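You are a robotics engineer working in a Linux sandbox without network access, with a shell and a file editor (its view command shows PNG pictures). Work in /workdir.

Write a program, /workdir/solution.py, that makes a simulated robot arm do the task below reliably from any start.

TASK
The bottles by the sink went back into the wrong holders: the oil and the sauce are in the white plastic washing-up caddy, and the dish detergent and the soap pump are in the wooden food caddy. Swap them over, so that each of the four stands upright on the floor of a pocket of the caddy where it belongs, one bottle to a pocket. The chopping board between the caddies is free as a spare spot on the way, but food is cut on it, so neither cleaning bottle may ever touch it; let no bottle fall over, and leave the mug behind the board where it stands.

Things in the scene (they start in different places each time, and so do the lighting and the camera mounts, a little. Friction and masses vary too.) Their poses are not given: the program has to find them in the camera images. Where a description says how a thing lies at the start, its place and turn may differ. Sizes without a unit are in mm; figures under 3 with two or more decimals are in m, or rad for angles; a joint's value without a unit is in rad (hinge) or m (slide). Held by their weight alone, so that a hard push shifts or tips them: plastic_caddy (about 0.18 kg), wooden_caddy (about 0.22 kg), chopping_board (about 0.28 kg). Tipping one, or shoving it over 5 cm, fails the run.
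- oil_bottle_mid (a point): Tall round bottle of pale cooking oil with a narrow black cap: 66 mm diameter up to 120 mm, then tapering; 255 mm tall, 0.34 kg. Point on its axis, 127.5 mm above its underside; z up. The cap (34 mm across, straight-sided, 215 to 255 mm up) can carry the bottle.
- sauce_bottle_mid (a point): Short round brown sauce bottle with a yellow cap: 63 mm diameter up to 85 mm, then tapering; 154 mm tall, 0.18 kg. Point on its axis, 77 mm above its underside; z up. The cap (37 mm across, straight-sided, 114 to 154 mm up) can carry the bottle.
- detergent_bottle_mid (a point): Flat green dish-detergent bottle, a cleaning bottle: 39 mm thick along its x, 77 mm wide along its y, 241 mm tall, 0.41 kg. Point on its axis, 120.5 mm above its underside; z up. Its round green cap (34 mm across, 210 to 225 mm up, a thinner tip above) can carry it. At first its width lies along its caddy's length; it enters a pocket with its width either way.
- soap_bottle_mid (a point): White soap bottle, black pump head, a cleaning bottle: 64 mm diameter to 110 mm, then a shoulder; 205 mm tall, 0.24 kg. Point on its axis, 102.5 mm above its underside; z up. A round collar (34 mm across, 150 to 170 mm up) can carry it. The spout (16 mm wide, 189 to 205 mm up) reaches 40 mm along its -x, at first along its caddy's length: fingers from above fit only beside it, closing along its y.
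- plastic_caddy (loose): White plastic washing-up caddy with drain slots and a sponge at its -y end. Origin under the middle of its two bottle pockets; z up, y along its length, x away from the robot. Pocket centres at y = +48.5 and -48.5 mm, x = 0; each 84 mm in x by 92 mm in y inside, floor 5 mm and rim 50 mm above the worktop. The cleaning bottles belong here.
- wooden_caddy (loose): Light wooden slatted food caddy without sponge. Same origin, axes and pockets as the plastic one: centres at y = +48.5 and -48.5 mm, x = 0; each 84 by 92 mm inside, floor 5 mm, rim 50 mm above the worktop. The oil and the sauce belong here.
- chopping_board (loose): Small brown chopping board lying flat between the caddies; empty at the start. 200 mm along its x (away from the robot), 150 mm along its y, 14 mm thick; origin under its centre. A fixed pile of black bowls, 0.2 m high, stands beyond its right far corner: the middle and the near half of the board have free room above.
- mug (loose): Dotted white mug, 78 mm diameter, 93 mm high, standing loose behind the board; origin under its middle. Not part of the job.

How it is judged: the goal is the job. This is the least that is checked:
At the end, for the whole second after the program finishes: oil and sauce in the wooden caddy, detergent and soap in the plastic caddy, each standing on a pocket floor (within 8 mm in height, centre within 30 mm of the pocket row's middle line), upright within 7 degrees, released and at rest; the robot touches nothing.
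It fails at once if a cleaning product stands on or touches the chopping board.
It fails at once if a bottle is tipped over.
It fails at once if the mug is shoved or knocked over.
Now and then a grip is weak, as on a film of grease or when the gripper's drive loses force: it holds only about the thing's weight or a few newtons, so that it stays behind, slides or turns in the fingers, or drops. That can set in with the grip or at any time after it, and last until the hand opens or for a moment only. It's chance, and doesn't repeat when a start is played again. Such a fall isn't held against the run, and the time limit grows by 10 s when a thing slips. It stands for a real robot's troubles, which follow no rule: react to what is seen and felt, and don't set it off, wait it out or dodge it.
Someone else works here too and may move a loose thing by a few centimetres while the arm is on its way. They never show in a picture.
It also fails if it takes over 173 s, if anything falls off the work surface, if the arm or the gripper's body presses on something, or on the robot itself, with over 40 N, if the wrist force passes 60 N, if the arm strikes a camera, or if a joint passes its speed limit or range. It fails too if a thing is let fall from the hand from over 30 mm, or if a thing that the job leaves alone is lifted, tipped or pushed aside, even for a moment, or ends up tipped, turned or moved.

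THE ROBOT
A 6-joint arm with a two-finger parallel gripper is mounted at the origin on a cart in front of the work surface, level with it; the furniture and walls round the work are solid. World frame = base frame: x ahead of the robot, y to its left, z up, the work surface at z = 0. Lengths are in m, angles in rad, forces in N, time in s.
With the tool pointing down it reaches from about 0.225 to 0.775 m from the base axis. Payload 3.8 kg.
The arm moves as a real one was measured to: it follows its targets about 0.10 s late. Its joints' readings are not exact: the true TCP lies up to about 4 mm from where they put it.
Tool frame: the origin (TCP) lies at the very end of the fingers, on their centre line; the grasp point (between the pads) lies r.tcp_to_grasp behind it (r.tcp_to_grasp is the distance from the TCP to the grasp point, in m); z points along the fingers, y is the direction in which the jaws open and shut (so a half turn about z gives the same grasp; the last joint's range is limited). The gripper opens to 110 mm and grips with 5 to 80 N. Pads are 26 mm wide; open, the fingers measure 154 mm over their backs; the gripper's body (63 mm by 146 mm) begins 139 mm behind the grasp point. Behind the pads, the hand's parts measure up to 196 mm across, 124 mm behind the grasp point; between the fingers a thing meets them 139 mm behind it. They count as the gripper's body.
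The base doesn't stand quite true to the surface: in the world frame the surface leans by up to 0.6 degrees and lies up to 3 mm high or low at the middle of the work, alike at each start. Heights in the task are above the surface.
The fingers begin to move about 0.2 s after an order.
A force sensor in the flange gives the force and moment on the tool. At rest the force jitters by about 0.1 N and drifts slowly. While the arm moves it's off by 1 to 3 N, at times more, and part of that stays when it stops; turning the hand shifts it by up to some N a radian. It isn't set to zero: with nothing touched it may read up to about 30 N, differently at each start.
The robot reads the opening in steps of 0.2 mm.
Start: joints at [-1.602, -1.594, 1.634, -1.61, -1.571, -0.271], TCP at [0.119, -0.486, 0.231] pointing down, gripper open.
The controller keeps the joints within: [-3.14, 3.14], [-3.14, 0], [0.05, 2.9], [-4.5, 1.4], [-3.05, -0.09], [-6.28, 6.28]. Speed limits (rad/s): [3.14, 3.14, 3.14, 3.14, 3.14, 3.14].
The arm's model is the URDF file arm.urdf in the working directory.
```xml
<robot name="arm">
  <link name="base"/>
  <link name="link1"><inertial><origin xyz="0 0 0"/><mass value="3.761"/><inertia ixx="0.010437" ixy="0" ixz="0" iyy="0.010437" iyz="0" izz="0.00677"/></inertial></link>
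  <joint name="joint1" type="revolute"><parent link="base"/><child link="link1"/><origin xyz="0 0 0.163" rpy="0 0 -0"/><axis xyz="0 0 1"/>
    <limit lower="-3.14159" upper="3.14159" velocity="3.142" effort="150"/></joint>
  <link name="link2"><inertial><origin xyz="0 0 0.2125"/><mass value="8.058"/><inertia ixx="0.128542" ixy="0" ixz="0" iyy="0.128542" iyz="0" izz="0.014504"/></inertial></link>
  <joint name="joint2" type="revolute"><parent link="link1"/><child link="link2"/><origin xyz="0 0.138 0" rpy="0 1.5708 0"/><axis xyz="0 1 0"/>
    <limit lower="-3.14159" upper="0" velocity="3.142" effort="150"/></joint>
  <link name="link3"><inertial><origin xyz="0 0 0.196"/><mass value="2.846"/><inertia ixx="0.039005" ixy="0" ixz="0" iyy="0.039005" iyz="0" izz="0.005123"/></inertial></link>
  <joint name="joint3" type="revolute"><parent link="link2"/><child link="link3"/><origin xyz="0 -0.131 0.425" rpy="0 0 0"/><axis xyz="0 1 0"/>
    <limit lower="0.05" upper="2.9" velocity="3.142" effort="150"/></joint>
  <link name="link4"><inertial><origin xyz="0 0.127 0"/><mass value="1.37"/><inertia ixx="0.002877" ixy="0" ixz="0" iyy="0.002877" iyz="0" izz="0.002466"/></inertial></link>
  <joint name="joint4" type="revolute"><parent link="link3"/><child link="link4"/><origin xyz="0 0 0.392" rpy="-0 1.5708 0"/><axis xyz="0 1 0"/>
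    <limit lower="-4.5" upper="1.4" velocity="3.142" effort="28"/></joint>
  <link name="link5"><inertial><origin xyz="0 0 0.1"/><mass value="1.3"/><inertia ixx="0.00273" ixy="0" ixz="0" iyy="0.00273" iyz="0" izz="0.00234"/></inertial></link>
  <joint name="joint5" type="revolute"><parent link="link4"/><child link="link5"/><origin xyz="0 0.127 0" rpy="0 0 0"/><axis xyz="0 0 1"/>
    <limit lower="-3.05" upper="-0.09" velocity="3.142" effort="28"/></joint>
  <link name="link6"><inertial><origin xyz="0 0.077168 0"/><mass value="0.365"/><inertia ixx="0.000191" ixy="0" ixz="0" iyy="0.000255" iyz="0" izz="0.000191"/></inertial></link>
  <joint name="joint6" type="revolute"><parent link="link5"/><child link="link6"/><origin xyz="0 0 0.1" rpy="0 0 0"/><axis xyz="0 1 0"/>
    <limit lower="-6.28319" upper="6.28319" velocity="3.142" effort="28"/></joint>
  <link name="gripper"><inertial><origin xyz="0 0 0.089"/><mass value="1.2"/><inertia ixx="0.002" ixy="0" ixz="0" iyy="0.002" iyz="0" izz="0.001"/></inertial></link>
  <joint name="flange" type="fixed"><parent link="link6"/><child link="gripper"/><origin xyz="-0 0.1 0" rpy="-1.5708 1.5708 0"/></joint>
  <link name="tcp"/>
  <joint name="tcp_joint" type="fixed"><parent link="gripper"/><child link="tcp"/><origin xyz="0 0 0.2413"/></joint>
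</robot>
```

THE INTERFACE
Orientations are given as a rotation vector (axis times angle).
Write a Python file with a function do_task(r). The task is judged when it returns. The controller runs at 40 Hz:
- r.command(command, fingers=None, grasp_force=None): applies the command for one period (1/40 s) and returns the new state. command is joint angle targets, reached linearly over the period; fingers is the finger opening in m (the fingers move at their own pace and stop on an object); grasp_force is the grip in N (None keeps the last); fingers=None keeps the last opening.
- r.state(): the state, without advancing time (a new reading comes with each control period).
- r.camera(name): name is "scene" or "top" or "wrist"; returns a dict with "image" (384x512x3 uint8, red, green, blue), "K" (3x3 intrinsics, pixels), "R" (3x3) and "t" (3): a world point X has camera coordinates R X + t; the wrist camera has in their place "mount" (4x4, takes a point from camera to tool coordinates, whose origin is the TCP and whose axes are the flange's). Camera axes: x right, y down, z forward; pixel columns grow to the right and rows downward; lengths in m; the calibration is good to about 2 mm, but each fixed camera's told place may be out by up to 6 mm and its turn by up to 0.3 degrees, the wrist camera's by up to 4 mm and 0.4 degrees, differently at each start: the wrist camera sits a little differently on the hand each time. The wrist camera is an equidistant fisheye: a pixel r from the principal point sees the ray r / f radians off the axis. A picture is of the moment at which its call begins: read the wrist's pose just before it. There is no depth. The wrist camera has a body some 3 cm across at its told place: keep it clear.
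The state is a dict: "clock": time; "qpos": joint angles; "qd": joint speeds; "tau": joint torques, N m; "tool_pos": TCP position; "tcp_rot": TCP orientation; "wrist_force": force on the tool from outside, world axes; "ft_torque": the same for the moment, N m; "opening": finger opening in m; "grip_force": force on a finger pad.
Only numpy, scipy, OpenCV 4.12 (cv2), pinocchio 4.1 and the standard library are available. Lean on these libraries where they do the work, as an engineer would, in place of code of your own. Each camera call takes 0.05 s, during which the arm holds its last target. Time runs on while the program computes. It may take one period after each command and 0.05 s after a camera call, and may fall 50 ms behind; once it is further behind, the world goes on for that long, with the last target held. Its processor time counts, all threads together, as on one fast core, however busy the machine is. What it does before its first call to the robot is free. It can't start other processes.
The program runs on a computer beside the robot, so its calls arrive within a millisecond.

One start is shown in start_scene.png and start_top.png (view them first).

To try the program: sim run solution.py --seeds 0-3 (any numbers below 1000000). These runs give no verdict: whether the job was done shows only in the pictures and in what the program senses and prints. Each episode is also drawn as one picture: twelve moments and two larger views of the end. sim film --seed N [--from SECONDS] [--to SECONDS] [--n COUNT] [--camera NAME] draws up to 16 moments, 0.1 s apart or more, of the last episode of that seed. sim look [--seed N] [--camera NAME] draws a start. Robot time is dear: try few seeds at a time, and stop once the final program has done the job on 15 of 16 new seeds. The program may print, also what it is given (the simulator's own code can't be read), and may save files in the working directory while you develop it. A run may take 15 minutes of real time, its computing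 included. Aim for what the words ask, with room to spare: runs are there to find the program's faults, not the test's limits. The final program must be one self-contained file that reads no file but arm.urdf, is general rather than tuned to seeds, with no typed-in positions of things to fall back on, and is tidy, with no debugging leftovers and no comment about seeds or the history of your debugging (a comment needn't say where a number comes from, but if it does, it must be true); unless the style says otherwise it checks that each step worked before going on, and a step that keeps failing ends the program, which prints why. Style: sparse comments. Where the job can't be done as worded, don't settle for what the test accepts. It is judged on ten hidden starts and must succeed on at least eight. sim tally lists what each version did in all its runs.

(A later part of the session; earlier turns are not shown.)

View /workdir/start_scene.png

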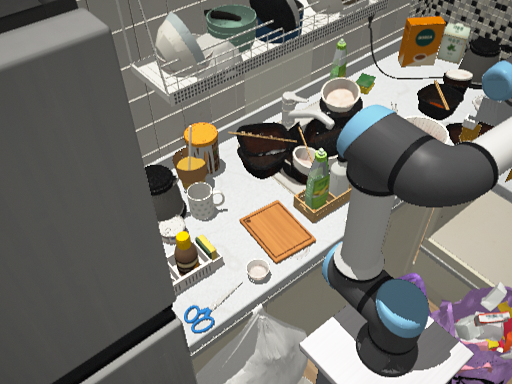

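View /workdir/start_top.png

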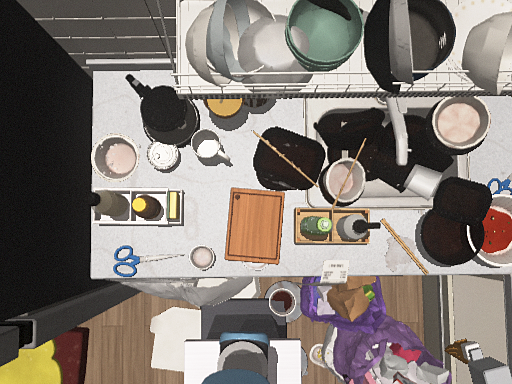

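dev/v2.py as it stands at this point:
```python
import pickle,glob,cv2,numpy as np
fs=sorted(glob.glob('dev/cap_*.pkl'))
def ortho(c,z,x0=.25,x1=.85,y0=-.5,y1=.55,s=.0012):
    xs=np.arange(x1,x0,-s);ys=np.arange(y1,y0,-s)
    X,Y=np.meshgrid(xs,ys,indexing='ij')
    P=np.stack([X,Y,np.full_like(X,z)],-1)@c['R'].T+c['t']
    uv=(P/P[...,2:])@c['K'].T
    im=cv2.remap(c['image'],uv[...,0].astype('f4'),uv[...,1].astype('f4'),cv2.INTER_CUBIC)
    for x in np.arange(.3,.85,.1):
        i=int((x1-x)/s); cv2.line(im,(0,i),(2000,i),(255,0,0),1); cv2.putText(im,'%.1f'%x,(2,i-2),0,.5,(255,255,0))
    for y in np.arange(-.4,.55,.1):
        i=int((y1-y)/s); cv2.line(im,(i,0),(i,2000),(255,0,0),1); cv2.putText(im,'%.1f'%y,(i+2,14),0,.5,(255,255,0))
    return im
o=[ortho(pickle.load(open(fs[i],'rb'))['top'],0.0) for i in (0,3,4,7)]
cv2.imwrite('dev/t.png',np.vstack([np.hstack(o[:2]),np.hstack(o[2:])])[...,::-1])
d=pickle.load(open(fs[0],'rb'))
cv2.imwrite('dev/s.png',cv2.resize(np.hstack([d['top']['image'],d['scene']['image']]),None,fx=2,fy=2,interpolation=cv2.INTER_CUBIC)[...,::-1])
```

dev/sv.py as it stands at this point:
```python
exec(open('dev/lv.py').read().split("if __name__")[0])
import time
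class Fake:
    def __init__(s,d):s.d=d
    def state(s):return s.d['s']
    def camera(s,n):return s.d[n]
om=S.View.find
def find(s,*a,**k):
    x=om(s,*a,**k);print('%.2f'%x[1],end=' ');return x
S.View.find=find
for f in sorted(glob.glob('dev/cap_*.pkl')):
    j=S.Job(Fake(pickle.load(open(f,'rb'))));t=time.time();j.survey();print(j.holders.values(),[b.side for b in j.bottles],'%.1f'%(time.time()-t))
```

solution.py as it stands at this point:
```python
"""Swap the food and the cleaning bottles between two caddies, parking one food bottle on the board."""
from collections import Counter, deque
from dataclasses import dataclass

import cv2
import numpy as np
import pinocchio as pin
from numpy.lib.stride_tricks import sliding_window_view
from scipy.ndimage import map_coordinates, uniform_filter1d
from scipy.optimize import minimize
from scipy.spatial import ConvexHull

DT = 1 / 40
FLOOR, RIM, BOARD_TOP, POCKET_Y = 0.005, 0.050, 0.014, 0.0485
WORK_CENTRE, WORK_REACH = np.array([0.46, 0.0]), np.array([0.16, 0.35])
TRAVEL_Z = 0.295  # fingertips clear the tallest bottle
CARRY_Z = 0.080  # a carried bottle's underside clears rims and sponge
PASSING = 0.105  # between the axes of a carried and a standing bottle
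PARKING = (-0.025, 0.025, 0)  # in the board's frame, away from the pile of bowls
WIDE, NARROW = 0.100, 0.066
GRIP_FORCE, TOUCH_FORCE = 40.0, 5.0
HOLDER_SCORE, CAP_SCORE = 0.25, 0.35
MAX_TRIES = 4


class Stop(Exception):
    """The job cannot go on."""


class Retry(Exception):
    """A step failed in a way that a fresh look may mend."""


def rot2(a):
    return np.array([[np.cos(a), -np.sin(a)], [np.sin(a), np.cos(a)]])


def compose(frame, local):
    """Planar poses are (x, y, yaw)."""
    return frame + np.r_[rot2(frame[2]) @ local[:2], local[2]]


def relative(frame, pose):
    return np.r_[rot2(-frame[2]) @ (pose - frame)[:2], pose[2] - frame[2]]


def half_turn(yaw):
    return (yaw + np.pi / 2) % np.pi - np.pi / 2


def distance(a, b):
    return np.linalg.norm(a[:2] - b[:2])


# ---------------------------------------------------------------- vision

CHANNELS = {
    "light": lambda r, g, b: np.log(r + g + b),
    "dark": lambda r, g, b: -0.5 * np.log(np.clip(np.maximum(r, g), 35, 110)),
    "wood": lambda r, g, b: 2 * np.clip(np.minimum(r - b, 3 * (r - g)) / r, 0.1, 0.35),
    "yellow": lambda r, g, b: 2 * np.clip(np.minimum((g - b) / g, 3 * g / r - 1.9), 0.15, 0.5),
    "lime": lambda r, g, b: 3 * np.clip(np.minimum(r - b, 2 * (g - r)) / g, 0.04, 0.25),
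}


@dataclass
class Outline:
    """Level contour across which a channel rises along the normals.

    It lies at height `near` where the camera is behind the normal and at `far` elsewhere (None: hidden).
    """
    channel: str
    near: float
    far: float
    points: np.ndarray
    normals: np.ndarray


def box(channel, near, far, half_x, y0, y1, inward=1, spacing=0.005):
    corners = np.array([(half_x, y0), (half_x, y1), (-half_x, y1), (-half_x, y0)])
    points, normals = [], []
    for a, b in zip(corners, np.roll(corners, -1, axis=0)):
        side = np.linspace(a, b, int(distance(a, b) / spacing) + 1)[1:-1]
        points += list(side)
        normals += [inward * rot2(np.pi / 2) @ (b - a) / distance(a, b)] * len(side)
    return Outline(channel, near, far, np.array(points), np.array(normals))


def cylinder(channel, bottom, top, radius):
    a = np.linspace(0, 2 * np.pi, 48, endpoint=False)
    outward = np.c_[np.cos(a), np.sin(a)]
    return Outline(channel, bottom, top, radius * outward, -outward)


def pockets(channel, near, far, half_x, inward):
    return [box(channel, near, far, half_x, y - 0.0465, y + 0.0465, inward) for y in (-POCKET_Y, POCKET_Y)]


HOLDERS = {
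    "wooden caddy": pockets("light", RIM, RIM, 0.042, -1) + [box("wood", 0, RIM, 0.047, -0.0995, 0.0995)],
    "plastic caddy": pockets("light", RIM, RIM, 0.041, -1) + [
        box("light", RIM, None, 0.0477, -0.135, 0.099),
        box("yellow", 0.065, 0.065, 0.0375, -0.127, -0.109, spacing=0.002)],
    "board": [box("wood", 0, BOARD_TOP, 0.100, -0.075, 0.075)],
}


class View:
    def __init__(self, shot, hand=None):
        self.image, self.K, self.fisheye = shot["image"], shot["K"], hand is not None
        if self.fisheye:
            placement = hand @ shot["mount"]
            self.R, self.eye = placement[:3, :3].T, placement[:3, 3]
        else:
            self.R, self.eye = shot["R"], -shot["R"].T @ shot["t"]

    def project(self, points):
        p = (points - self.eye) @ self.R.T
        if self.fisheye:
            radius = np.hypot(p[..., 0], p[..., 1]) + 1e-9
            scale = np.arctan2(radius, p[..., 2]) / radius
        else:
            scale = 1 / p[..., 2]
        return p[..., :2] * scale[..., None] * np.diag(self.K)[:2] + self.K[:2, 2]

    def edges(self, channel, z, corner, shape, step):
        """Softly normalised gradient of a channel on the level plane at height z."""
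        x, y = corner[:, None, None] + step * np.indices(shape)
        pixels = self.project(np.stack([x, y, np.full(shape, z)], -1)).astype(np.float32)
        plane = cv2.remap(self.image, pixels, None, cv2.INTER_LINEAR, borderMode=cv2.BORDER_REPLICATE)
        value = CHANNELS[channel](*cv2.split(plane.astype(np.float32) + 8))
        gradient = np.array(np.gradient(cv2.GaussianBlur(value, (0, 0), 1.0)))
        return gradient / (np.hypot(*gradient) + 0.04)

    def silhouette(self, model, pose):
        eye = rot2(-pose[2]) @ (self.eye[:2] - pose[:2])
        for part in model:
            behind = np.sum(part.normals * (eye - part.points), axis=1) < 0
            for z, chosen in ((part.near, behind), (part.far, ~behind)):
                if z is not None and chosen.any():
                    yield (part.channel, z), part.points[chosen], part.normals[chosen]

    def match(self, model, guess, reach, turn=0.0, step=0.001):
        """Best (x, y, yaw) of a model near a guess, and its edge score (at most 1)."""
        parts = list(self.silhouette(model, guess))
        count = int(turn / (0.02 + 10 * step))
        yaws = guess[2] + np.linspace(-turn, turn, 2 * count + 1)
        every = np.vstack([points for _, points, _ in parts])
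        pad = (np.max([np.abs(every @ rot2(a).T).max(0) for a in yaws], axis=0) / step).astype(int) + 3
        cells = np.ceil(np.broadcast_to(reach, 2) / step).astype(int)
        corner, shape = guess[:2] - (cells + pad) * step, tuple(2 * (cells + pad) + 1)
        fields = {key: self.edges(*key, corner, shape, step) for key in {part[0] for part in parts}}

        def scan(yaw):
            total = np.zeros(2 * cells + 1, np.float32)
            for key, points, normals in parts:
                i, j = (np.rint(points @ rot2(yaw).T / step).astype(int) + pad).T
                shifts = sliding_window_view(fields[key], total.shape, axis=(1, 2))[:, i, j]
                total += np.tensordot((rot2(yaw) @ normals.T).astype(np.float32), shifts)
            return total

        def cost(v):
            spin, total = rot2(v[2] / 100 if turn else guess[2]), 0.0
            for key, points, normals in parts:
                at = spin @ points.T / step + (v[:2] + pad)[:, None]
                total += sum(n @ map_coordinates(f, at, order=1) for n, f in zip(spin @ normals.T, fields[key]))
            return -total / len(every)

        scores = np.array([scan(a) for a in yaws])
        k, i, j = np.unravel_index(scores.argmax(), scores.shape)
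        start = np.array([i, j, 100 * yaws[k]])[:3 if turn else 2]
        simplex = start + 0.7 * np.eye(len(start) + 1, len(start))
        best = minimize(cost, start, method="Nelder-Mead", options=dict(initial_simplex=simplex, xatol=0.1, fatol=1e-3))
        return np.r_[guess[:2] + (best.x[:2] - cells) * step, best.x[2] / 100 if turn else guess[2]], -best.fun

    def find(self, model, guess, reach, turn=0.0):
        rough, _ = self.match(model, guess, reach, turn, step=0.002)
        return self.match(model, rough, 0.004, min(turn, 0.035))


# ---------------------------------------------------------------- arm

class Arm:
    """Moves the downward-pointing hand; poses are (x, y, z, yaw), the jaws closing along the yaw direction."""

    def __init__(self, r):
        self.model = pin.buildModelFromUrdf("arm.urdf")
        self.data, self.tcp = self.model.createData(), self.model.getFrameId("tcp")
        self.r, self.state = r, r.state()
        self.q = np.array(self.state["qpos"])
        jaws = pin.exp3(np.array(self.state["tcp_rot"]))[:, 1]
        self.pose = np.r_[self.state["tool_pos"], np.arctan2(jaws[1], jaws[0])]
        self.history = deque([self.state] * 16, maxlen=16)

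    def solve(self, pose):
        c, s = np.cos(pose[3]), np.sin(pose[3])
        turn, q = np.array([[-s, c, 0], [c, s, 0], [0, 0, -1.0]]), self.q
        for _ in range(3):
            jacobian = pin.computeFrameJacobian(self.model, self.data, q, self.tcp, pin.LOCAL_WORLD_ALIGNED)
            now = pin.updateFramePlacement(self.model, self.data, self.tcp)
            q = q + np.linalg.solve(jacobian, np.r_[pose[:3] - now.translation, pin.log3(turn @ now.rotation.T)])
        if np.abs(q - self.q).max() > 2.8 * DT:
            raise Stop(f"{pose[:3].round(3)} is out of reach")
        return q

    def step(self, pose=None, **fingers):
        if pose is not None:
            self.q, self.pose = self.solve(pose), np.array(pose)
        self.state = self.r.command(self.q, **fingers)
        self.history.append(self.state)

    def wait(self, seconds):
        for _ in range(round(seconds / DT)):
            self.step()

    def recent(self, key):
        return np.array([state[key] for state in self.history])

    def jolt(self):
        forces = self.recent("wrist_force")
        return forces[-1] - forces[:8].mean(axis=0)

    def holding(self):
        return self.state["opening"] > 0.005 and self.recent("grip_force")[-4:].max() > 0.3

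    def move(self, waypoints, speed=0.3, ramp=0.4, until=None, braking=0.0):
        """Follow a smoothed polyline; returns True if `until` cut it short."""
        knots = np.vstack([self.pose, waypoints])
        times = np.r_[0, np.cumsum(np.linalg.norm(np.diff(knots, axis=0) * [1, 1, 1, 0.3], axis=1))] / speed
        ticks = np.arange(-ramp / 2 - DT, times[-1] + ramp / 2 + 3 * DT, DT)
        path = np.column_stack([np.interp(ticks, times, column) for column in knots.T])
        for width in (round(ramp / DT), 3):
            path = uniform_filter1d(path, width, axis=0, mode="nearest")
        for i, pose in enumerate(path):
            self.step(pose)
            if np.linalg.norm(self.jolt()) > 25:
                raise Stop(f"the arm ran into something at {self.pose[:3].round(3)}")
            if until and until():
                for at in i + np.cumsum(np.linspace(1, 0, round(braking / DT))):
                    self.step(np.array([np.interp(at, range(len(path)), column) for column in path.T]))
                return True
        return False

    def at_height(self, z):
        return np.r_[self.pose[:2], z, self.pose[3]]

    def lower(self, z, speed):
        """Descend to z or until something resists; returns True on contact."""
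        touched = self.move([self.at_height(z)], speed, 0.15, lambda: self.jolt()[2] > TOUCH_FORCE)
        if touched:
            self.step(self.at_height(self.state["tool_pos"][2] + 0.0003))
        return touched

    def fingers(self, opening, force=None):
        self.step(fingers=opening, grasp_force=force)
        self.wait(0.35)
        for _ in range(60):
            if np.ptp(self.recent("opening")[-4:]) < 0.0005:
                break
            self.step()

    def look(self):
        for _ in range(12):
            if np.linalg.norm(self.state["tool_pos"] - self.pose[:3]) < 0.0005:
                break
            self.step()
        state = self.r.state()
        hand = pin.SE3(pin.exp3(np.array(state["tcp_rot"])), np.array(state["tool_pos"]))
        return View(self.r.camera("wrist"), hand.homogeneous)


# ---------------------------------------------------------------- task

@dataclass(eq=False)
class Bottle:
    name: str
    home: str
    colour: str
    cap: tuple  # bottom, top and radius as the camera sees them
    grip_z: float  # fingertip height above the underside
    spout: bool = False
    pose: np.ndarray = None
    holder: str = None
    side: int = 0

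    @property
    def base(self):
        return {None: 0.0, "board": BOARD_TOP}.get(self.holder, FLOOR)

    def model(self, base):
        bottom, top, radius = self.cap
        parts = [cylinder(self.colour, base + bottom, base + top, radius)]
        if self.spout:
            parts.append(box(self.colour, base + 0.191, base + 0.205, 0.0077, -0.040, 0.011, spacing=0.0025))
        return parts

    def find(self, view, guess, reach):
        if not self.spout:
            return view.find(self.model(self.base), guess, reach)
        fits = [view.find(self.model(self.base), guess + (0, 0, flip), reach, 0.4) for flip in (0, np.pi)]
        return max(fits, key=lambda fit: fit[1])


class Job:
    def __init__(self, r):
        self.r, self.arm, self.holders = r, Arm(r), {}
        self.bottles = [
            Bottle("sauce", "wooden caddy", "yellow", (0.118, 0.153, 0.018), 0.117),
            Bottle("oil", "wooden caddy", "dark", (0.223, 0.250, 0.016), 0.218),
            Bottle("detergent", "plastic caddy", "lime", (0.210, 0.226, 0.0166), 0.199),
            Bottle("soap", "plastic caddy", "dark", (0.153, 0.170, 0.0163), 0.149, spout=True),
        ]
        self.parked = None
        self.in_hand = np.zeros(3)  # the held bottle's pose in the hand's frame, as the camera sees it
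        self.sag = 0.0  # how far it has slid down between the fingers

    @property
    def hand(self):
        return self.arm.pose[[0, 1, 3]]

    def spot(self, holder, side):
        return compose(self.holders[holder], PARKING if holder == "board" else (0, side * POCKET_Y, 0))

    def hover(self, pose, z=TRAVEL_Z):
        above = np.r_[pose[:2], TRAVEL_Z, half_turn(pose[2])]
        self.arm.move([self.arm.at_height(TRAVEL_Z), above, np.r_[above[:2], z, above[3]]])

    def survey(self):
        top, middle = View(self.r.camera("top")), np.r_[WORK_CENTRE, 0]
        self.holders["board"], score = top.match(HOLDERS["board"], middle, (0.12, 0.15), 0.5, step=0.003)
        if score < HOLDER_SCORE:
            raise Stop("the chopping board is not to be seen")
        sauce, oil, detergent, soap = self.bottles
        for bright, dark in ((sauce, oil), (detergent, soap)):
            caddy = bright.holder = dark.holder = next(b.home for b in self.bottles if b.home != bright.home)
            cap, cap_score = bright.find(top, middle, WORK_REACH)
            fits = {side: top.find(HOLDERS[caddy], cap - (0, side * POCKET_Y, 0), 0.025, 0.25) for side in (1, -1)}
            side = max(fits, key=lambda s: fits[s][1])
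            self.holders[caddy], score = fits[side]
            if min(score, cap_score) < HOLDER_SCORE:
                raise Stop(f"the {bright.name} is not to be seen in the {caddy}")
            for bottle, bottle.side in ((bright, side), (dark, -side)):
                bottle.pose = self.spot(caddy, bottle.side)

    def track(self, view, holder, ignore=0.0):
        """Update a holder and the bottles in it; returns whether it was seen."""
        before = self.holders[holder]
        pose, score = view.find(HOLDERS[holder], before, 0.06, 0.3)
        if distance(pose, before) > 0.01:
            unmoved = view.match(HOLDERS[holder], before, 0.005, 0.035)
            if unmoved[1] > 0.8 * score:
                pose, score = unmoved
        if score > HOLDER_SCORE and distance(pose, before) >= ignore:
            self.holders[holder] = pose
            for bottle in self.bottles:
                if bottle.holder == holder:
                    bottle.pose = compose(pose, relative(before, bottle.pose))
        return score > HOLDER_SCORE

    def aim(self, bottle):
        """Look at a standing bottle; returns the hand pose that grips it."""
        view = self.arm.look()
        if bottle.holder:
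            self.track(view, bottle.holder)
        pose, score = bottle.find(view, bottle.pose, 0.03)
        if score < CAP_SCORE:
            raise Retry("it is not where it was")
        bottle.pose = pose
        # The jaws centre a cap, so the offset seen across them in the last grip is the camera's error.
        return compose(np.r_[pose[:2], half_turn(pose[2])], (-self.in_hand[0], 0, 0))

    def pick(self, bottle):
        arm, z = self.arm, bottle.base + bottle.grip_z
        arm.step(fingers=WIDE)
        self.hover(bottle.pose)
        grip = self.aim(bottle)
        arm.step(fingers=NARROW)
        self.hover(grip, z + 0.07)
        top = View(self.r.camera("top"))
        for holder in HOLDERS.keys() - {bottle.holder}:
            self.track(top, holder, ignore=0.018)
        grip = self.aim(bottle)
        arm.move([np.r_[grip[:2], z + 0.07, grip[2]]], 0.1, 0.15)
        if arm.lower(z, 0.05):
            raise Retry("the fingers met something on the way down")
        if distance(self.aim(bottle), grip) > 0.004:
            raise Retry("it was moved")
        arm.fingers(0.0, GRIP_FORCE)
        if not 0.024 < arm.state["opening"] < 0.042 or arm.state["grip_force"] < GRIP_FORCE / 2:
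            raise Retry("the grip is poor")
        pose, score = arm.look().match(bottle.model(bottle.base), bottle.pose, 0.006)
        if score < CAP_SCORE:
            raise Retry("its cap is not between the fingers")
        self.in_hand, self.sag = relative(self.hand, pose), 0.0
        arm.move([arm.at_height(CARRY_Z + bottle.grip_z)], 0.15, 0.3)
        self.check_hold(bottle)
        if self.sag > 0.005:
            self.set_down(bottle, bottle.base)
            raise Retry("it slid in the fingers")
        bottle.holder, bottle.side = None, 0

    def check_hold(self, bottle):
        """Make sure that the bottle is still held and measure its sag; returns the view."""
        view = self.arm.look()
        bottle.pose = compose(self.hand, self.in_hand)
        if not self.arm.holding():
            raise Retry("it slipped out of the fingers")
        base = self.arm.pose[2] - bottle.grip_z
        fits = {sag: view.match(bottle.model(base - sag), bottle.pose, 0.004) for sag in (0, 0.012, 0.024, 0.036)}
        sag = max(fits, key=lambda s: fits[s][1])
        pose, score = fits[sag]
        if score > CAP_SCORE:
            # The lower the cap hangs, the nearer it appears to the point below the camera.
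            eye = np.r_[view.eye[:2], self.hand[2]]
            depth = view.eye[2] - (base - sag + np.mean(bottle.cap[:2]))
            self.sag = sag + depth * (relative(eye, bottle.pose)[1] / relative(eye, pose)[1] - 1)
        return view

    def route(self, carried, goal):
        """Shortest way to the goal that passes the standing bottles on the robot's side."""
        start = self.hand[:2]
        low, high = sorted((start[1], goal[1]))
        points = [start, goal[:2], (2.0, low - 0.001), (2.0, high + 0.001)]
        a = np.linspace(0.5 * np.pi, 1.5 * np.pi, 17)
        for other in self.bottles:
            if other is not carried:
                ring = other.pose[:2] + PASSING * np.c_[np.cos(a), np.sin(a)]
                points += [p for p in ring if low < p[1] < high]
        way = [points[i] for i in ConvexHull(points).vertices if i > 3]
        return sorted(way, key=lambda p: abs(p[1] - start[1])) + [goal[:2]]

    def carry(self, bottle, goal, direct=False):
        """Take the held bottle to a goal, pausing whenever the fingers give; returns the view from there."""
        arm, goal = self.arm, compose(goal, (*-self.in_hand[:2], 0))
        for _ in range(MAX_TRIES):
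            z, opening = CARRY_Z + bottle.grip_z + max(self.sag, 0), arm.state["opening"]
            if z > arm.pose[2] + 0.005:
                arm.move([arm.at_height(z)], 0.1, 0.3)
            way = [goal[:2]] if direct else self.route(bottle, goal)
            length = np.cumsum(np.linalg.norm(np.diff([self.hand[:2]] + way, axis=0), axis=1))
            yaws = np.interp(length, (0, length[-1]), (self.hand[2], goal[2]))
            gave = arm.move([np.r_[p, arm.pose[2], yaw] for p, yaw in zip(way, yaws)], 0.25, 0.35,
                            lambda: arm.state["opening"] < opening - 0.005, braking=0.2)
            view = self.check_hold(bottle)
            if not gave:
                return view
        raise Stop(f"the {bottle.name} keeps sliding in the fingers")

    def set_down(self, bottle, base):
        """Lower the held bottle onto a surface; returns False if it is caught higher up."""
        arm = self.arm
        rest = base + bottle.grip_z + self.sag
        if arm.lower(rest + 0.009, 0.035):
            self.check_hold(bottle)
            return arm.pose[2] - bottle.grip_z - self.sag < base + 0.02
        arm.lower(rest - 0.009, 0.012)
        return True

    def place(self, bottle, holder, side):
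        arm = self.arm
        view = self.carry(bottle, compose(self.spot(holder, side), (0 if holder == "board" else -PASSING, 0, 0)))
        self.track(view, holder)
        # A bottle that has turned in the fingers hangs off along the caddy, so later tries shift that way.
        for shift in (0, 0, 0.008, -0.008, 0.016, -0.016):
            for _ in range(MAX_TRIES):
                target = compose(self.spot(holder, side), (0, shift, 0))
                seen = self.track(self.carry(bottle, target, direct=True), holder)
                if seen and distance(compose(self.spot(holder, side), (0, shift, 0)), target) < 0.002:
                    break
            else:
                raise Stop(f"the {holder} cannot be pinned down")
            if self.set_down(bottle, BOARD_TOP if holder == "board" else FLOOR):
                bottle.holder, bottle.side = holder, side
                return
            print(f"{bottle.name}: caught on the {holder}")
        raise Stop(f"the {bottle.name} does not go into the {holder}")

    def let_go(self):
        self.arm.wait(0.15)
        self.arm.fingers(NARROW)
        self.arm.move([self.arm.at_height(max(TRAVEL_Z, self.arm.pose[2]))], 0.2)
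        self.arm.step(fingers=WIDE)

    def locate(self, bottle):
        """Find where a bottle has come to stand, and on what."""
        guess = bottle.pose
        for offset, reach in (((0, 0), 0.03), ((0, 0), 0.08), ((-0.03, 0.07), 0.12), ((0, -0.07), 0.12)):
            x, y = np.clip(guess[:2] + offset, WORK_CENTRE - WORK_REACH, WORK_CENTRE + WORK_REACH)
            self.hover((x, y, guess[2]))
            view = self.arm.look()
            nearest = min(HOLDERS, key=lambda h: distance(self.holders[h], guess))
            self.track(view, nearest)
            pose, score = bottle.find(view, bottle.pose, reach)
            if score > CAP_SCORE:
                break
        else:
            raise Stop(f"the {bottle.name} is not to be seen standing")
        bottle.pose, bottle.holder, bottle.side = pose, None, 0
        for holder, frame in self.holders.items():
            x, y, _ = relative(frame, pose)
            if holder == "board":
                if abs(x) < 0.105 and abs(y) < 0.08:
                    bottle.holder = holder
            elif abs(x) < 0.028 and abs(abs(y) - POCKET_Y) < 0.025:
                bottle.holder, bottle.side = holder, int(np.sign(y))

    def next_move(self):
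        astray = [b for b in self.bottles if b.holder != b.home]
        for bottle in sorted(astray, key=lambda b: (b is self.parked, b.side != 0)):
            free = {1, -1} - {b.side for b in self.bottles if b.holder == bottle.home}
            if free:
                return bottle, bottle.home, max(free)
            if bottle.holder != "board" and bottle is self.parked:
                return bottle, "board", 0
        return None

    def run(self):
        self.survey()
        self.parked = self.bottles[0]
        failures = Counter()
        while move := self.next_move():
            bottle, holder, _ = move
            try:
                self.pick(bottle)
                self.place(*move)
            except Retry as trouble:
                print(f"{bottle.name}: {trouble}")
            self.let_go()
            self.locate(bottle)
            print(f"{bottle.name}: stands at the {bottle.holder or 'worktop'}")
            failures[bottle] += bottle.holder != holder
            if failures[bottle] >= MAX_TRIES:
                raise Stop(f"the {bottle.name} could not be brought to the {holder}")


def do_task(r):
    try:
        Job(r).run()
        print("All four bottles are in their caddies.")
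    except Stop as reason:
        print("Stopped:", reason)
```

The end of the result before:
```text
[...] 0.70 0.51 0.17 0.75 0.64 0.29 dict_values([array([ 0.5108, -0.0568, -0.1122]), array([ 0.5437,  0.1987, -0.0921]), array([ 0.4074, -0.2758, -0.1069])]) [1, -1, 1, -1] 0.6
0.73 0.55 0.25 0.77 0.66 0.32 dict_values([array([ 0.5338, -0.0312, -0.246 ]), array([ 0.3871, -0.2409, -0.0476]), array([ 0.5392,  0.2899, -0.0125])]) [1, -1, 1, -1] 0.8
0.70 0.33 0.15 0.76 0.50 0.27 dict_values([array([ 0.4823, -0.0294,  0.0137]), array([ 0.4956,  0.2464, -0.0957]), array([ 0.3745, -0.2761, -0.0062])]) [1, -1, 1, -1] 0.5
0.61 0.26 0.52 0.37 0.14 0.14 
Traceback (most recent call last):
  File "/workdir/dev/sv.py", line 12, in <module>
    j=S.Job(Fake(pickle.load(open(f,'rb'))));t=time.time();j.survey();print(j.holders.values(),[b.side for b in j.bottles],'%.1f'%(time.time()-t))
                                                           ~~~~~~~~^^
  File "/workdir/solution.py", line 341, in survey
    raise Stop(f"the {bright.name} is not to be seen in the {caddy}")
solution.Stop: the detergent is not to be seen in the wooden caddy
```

```bash
cd /workdir; cat > dev/sv2.py <<'E'
exec(open('dev/mg.py').read().split("B=S.box")[0])
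import time
T=[]
for f in sorted(glob.glob('dev/cap_*.pkl')):
    v=S.View(pickle.load(open(f,'rb'))['top']);o=''
    for h in S.HOLDERS:
        t=time.time();p,sc=v.match(S.HOLDERS[h],np.r_[S.WORK_CENTRE,0],S.WORK_REACH,.5 if h=='board' else .25,.0025);a,b=second(v,12);o+=' | %s %.2f %.2f %.2f %.1fs'%(p,sc,a,b,time.time()-t)
        if h[0]=='w':
            u=v.project(np.r_[p[:2],.2]).astype(int);T.append(cv2.resize(v.image[u[1]-25:u[1]+25,u[0]-50:u[0]+50],None,fx=8,fy=8,interpolation=0))
            if len(T)==6:print(v.image[u[1]-3,u[0]+8:u[0]+32].T)
    print(o)
sheet(T,2)
E
OMP_NUM_THREADS=1 python dev/sv2.py
```

View /workdir/dev/t.png

```text
 | [ 0.4313 -0.25   -0.082 ] 0.56 0.54 0.35 1.2s | [0.5161 0.2493 0.0039] 0.49 0.49 0.29 0.5s | [ 0.4538 -0.0121  0.0985] 0.79 0.78 0.39 0.8s
 | [ 0.4145 -0.24    0.0005] 0.52 0.55 0.35 0.6s | [ 0.5415  0.247  -0.0011] 0.47 0.50 0.28 0.4s | [ 0.4678 -0.0268  0.0802] 0.77 0.76 0.39 1.1s
 | [ 0.4068 -0.2754 -0.1134] 0.58 0.57 0.35 2.1s | [ 0.5443  0.2002 -0.0875] 0.50 0.50 0.25 0.5s | [ 0.511  -0.057  -0.1172] 0.57 0.57 0.45 0.7s
 | [ 0.5391  0.2926 -0.02  ] 0.46 0.49 0.31 0.6s | [ 0.3852 -0.2412 -0.0247] 0.44 0.42 0.33 0.5s | [ 0.5331 -0.0313 -0.2517] 0.64 0.62 0.39 0.7s
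 | [ 0.3745 -0.2799 -0.001 ] 0.46 0.46 0.31 0.5s | [ 0.497   0.2468 -0.1052] 0.38 0.38 0.26 0.5s | [ 0.4821 -0.0291  0.024 ] 0.70 0.69 0.41 0.7s
[[231 234 238 157  79 106 226 226 226 215 238 236 241 246 125 243 177 231 241 158  54  95 100  96]
 [208 216 212 129  74 127 246 238 230 218 239 236 241 245 134 242 198 238 248 180  72 119 121 120]
 [145 153 148  97  79  67 153 151 199 214 238 235 241 250 112 221 131 157 165  97  30  85  83  82]]
 | [0.5043 0.2256 0.0899] 0.53 0.53 0.33 0.5s | [ 0.4447 -0.2433  0.0108] 0.40 0.39 0.27 0.4s | [ 0.5039 -0.026   0.0666] 0.67 0.65 0.38 0.7s
 | [0.5237 0.2111 0.0099] 0.55 0.56 0.34 0.5s | [ 0.4135 -0.2496 -0.0075] 0.45 0.43 0.26 0.4s | [ 0.4655 -0.0371 -0.0313] 0.77 0.76 0.39 0.6s
 | [ 0.5131  0.2012 -0.0593] 0.59 0.57 0.36 0.6s | [ 0.4112 -0.2363 -0.0267] 0.42 0.40 0.31 0.4s | [ 0.4961 -0.0395 -0.3791] 0.70 0.70 0.40 1.1s
```

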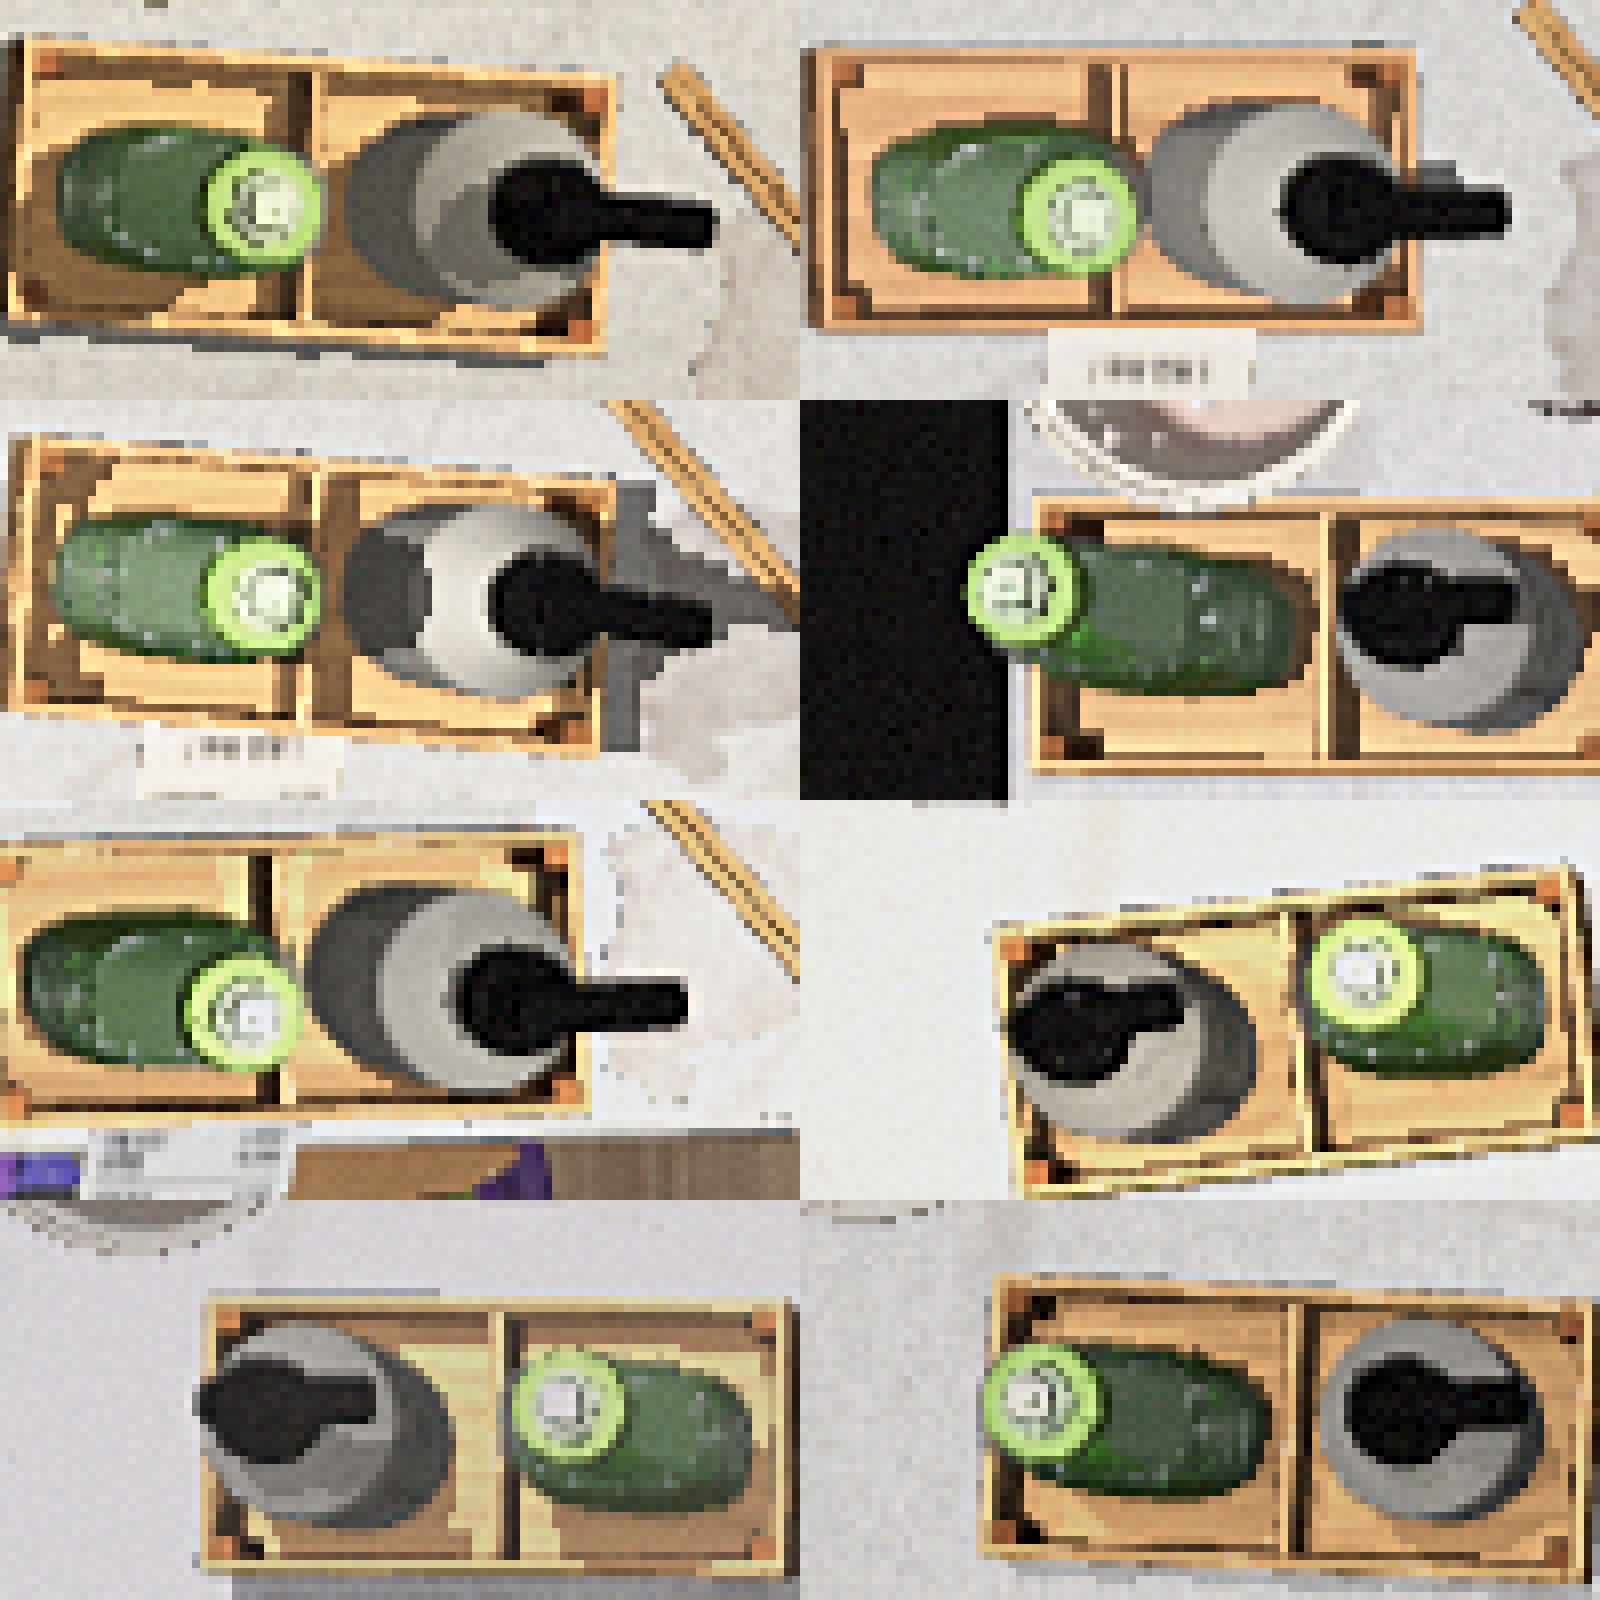

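```bash
cd /workdir; python - <<'E'
s=open('solution.py').read()
a=s.index('        sauce, oil, detergent, soap = self.bottles');b=s.index('    def track')
s=s[:a]+'''        for caddy in CADDIES:
            pair = [b for b in self.bottles if b.home != caddy]
            layouts = []
            for half in (1, -1):
                guess = middle + (0, half * WORK_REACH[1] * 0.65, 0)
                frame, score = top.match(HOLDERS[caddy], guess, WORK_REACH * (1, 0.45), 0.3, step=0.0025)
                for sides in ((1, -1), (-1, 1)):
                    caps = [top.match(b.model(FLOOR), compose(frame, (0, side * POCKET_Y, 0)), 0.022, step=0.002)[1]
                            for b, side in zip(pair, sides)]
                    layouts.append((np.mean([score, *caps]), frame, sides))
            score, self.holders[caddy], sides = max(layouts, key=lambda layout: layout[0])
            if score < CAP_SCORE:
                raise Stop(f"the {caddy} and its bottles are not to be seen")
            for bottle, side in zip(pair, sides):
                bottle.holder, bottle.side, bottle.pose = caddy, side, self.spot(caddy, side)

'''+s[b:]
s=s.replace('''np.minimum(r - b, 3 * (r - g)) / r, 0.1, 0.35)''','''np.minimum(r - b, 3.2 * r - 3 * g) / r, 0.12, 0.35)''')
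s=s.replace('''np.minimum(r - b, 2 * (g - r)) / g, 0.04, 0.25)''','''np.minimum(r - b, 2.15 * g - 2 * r) / g, 0.06, 0.25)''')
s=s.replace('''    "board": [box("wood", 0, BOARD_TOP, 0.100, -0.075, 0.075)],
}
''','''    "board": [box("wood", 0, BOARD_TOP, 0.100, -0.075, 0.075)],
}
CADDIES = ("wooden caddy", "plastic caddy")
''')
open('solution.py','w').write(s)
E
sed -i 's/om=S.View.find/om=S.View.match/;s/S.View.find=find/S.View.match=find/' dev/sv.py; OMP_NUM_THREADS=1 python dev/sv.py
```

```text
0.78 0.25 0.20 0.09 0.16 0.30 0.58 0.77 0.64 0.13 0.12 0.47 0.69 0.80 0.21 0.09 0.27 0.61 0.67 0.13 0.20 dict_values([array([ 0.454 , -0.0119,  0.0994]), array([ 0.4314, -0.2505, -0.0843]), array([0.516 , 0.2596, 0.0024])]) [1, -1, 1, -1] 2.2
0.76 0.20 0.14 0.24 0.07 0.54 0.53 0.79 0.64 0.06 0.14 0.42 0.12 0.09 0.77 0.81 0.25 0.38 0.65 0.22 0.10 dict_values([array([ 0.4675, -0.0268,  0.0799]), array([ 0.4145, -0.24  ,  0.    ]), array([ 0.5415,  0.247 , -0.0008])]) [-1, 1, 1, -1] 1.9
0.56 0.23 0.14 0.49 0.12 0.25 0.60 0.78 0.63 0.11 0.13 0.49 0.77 0.80 0.24 0.16 0.26 0.64 0.62 0.28 0.18 dict_values([array([ 0.5113, -0.0568, -0.1094]), array([ 0.4067, -0.2759, -0.1129]), array([ 0.5443,  0.199 , -0.0957])]) [1, -1, 1, -1] 1.5
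0.62 0.51 0.78 0.62 0.06 0.16 0.26 0.07 0.41 0.20 0.29 0.28 0.67 0.30 0.28 0.27 0.47 0.77 0.80 0.07 0.12 dict_values([array([ 0.5339, -0.0312, -0.245 ]), array([ 0.5391,  0.2914, -0.0233]), array([ 0.3852, -0.2414, -0.025 ])]) [1, -1, 1, -1] 1.5
0.68 0.22 0.46 0.14 0.08 0.24 0.52 0.80 0.62 0.06 0.15 0.37 0.77 0.80 0.24 0.20 0.27 0.64 0.61 0.21 0.13 dict_values([array([ 0.4823, -0.0294,  0.0135]), array([ 0.3745, -0.2791, -0.0005]), array([ 0.4979,  0.2572, -0.1045])]) [1, -1, 1, -1] 1.5
0.65 0.59 0.11 0.24 0.75 0.62 0.22 0.00 0.13 0.07 0.01 0.20 0.31 0.20 0.53 0.31 0.42 0.26 0.23 0.69 0.80 dict_values([array([ 0.504 , -0.0258,  0.0715]), array([0.5044, 0.2261, 0.0908]), array([ 0.4451, -0.2436,  0.0106])]) [-1, 1, -1, 1] 1.5
0.76 0.60 0.04 0.23 0.78 0.57 0.22 0.04 0.17 0.21 0.39 0.24 0.17 0.21 0.55 0.44 0.48 0.05 0.21 0.77 0.74 dict_values([array([ 0.4656, -0.0368, -0.0277]), array([0.5238, 0.2121, 0.0095]), array([ 0.4135, -0.2494, -0.0077])]) [-1, 1, -1, 1] 1.5
0.70 0.61 0.78 0.63 0.06 0.26 0.28 0.15 0.19 0.22 0.48 0.25 0.62 0.27 0.32 0.17 0.45 0.13 0.26 0.78 0.80 dict_values([array([ 0.4961, -0.0396, -0.3796]), array([ 0.5131,  0.2015, -0.0592]), array([ 0.4112, -0.2365, -0.0271])]) [-1, 1, 1, -1] 1.6
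```

```bash
cd /workdir; cat > dev/ev.py <<'E'
import sys,pickle,glob,os
fs=sorted(glob.glob('dev/L_*.pkl'),key=os.path.getmtime)
for f in (fs[-int(sys.argv[1]):] if len(sys.argv[1])<3 else [f for f in fs if any(k in f for k in sys.argv[1:])]):
    L=pickle.load(open(f,'rb'));print(f);print('\n'.join(L['ev']))
E
sim run dev/h.py --seeds 1-4; python dev/ev.py 4
```

```text
seed 1: ran (76.56 s, 0.51 s of it while the program computed)
  peaks (forces smoothed over 0.04 s; joint_speed as a share of its limit): {'wrist_N': 8.76, 'joint_speed': 0.33}
  printed:
       MOVED 4.2 plastic caddy True [ 0.0031 -0.0153  0.0175] [0.516  0.308  0.295  0.0007]
    sauce: stands at the board
    detergent: stands at the plastic caddy
    oil: stands at the wooden caddy
    soap: stands at the plastic caddy
    sauce: stands at the wooden caddy
    All four bottles are in their caddies.
    log 0.0060_18706
seed 2: ran (76.57 s, 0.54 s of it while the program computed)
  peaks (forces smoothed over 0.04 s; joint_speed as a share of its limit): {'wrist_N': 9.75, 'joint_speed': 0.32}
  printed:
    sauce: stands at the board
    detergent: stands at the plastic caddy
    oil: stands at the wooden caddy
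    soap: stands at the plastic caddy
    sauce: stands at the wooden caddy
    All four bottles are in their caddies.
    log 0.0177_18692
seed 3: ran (87.9 s, 0.82 s of it while the program computed)
  peaks (forces smoothed over 0.04 s; joint_speed as a share of its limit): {'wrist_N': 7.86, 'joint_speed': 0.29}
  printed:
    sauce: it slid in the fingers
    sauce: stands at the plastic caddy
    sauce: stands at the board
    detergent: stands at the plastic caddy
    oil: stands at the wooden caddy
    soap: stands at the plastic caddy
    sauce: stands at the wooden caddy
    All four bottles are in their caddies.
    log 0.0076_18764
seed 4: ran (77.21 s, 0.66 s of it while the program computed)
  peaks (forces smoothed over 0.04 s; joint_speed as a share of its limit): {'wrist_N': 6.8, 'joint_speed': 0.35}
  printed:
    sauce: stands at the board
    detergent: stands at the plastic caddy
    oil: stands at the wooden caddy
    soap: stands at the plastic caddy
    sauce: stands at the wooden caddy
    All four bottles are in their caddies.
    log 0.0097_18711
seed 1 drawn, picture: /workdir/pics/film_17_1.png
seed 2 drawn, picture: /workdir/pics/film_17_2.png
seed 3 drawn, picture: /workdir/pics/film_17_3.png
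seed 4 drawn, picture: /workdir/pics/film_17_4.png
4 run
dev/L_0.0177_18692.pkl
8.6 hold sauce sag 0.0 [-0.5858  0.0635 17.5247] open 35.1 37.6
10.6 hold sauce sag -0.9 [-0.5858  0.0635 17.5247] open 35.1 37.6
11.2 hold sauce sag -0.3 [-0.5858  0.0635 17.5247] open 35.1 37.6
14.3 down sauce True -1.4
16.8 locate sauce board [-0.9313 -0.2508 17.149 ]
22.5 hold detergent sag 0.2 [-0.5995  0.0172  1.1455] open 30.5 39.9
25.2 hold detergent sag 0.9 [-0.5995  0.0172  1.1455] open 30.5 39.9
26.3 hold detergent sag 0.6 [-0.5995  0.0172  1.1455] open 30.5 39.9
29.4 down detergent True 2.5
31.5 locate detergent plastic caddy [-0.8926  1.5704 -4.012 ]
36.7 hold oil sag 0.5 [-0.7564  0.3264 -3.3826] open 31.7 40.0
39.1 hold oil sag -0.2 [-0.7564  0.3264 -3.3826] open 31.7 40.0
40.1 hold oil sag 0.0 [-0.7564  0.3264 -3.3826] open 31.7 40.0
43.5 down oil True -1.4
45.6 locate oil wooden caddy [-0.5778 -0.8262 -0.6561]
51.1 hold soap sag 0.5 [-0.6318 -0.3354  6.5205] open 29.9 40.0
54.0 hold soap sag 2.0 [-0.6318 -0.3354  6.5205] open 27.8 40.0
55.0 hold soap sag 1.2 [-0.6318 -0.3354  6.5205] open 27.8 40.0
58.1 down soap True 2.6
60.5 locate soap plastic caddy [-2.289   1.2997 -2.1674]
66.2 hold sauce sag 0.3 [-0.4313  0.106   6.2582] open 33.9 38.8
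68.2 hold sauce sag -0.7 [-0.4313  0.106   6.2582] open 33.9 38.8
69.2 hold sauce sag -0.5 [-0.4313  0.106   6.2582] open 33.9 38.8
72.5 down sauce True -1.3
75.1 locate sauce wooden caddy [-1.549   0.7135 -0.9235]
dev/L_0.0060_18706.pkl
8.7 hold sauce sag 0.1 [2.944  0.1951 0.1375] open 35.3 37.8
10.7 hold sauce sag -0.8 [2.944  0.1951 0.1375] open 35.3 37.8
11.2 hold sauce sag -0.4 [2.944  0.1951 0.1375] open 35.3 37.8
14.3 down sauce True -1.6
16.9 locate sauce board [-1.4972 -0.8718  0.1685]
22.5 hold detergent sag 3.2 [ 2.8347 -0.1574  2.7084] open 28.6 40.0
25.4 hold detergent sag 2.7 [ 2.8347 -0.1574  2.7084] open 28.6 40.0
26.4 hold detergent sag 1.8 [ 2.8347 -0.1574  2.7084] open 28.6 40.0
29.3 down detergent True 4.9
31.5 locate detergent plastic caddy [ 0.4167  2.0125 -0.8839]
36.6 hold oil sag 0.3 [ 2.9139  0.2428 -1.7067] open 30.9 39.9
39.1 hold oil sag -0.2 [ 2.9139  0.2428 -1.7067] open 30.9 39.9
40.2 hold oil sag 0.3 [ 2.9139  0.2428 -1.7067] open 30.9 39.9
43.5 down oil True -1.7
45.6 locate oil wooden caddy [-0.2646 -0.4901 -4.1656]
51.2 hold soap sag 0.9 [ 3.1618 -0.3749 -3.2623] open 27.8 40.0
54.1 hold soap sag 2.0 [ 3.1618 -0.3749 -3.2623] open 27.8 40.0
55.2 hold soap sag 0.1 [ 3.1618 -0.3749 -3.2623] open 27.8 40.0
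58.2 down soap True 2.7
60.6 locate soap plastic caddy [-1.4179  1.0455  2.5443]
66.4 hold sauce sag 0.9 [ 2.7234 -0.1118  2.4341] open 33.9 38.7
68.2 hold sauce sag -0.3 [ 2.7234 -0.1118  2.4341] open 33.9 38.7
69.3 hold sauce sag -0.3 [ 2.7234 -0.1118  2.4341] open 33.9 38.7
72.6 down sauce True -1.5
75.2 locate sauce wooden caddy [-0.314   0.8262  9.074 ]
dev/L_0.0097_18711.pkl
8.8 hold sauce sag -0.2 [ 0.0886 -0.3411 -9.6006] open 35.1 37.2
10.9 hold sauce sag -1.2 [ 0.0886 -0.3411 -9.6006] open 35.1 37.2
11.4 hold sauce sag -0.7 [ 0.0886 -0.3411 -9.6006] open 35.1 37.2
14.5 down sauce True -1.4
17.0 locate sauce board [-0.5777  1.014  -9.6526]
22.7 hold detergent sag 0.3 [-0.1724 -0.5346  1.6731] open 29.0 39.9
25.6 hold detergent sag -0.7 [-0.1724 -0.5346  1.6731] open 29.0 40.0
26.7 hold detergent sag -1.3 [-0.1724 -0.5346  1.6731] open 29.0 40.0
29.6 down detergent True 2.8
31.8 locate detergent plastic caddy [-0.2605  2.8073 -1.2112]
37.0 hold oil sag 0.4 [-0.0116 -0.0919 -1.3524] open 30.9 39.9
39.5 hold oil sag -0.4 [-0.0116 -0.0919 -1.3524] open 30.9 39.9
40.6 hold oil sag 0.5 [-0.0116 -0.0919 -1.3524] open 30.9 39.9
44.0 down oil True -1.7
46.0 locate oil wooden caddy [-1.2056 -0.3992  4.421 ]
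51.5 hold soap sag -0.1 [ 0.1025 -0.5799 -7.88  ] open 27.8 40.0
54.6 hold soap sag 2.1 [ 0.1025 -0.5799 -7.88  ] open 27.8 40.0
55.6 hold soap sag 0.9 [ 0.1025 -0.5799 -7.88  ] open 27.8 40.0
58.7 down soap True 2.7
61.1 locate soap plastic caddy [-1.4143  2.1382 -6.019 ]
66.9 hold sauce sag -0.3 [ 0.1024 -0.5491 -6.3074] open 33.9 38.8
69.1 hold sauce sag 2.6 [ 0.1024 -0.5491 -6.3074] open 33.3 39.8
70.1 hold sauce sag 2.4 [ 0.1024 -0.5491 -6.3074] open 33.3 39.8
73.2 down sauce True 2.8
75.8 locate sauce wooden caddy [ -0.9048   2.084  -17.6885]
dev/L_0.0076_18764.pkl
7.1 hold sauce sag 13.8 [ 0.3291 -0.1625  3.7984] open 32.5 40.0
10.0 down sauce True 13.0
12.6 locate sauce plastic caddy [ 2.9115 -1.4635 -0.    ]
17.7 hold sauce sag 0.4 [ 0.3141 -0.0657 -2.2672] open 33.7 38.9
19.5 hold sauce sag 1.0 [ 0.3141 -0.0657 -2.2672] open 33.7 38.9
20.1 hold sauce sag 1.2 [ 0.3141 -0.0657 -2.2672] open 33.7 38.9
23.0 down sauce True 0.9
25.5 locate sauce board [-0.0399  1.1488 -1.0206]
31.6 hold detergent sag 0.9 [0.2384 0.3735 2.2152] open 29.4 39.9
34.7 hold detergent sag 0.0 [0.2384 0.3735 2.2152] open 29.4 39.9
35.8 hold detergent sag 1.3 [0.2384 0.3735 2.2152] open 29.4 39.9
39.2 down detergent True -2.2
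41.4 locate detergent plastic caddy [ -0.6687  -1.1204 -10.382 ]
46.6 hold oil sag 0.3 [ 0.2175  0.0579 -4.0359] open 30.7 40.0
50.1 hold oil sag -0.0 [ 0.2175  0.0579 -4.0359] open 30.7 40.0
51.4 hold oil sag -0.3 [ 0.2175  0.0579 -4.0359] open 30.7 40.0
54.2 down oil True 3.5
56.3 locate oil wooden caddy [ 0.5389  2.5123 -8.2016]
62.0 hold soap sag 0.3 [0.6359 0.2399 0.3366] open 27.8 40.0
65.0 hold soap sag -0.5 [0.6359 0.2399 0.3366] open 27.8 40.0
66.0 hold soap sag 0.1 [0.6359 0.2399 0.3366] open 27.8 40.0
69.4 down soap True -2.3
71.9 locate soap plastic caddy [-1.6126 -0.0334 -4.687 ]
78.1 hold sauce sag 0.1 [0.5256 0.1151 3.6744] open 33.9 38.8
79.8 hold sauce sag 1.0 [0.5256 0.1151 3.6744] open 33.9 38.8
80.8 hold sauce sag -0.4 [0.5256 0.1151 3.6744] open 33.9 38.8
83.9 down sauce True 1.4
86.4 locate sauce wooden caddy [0.3674 0.4857 1.3218]
```

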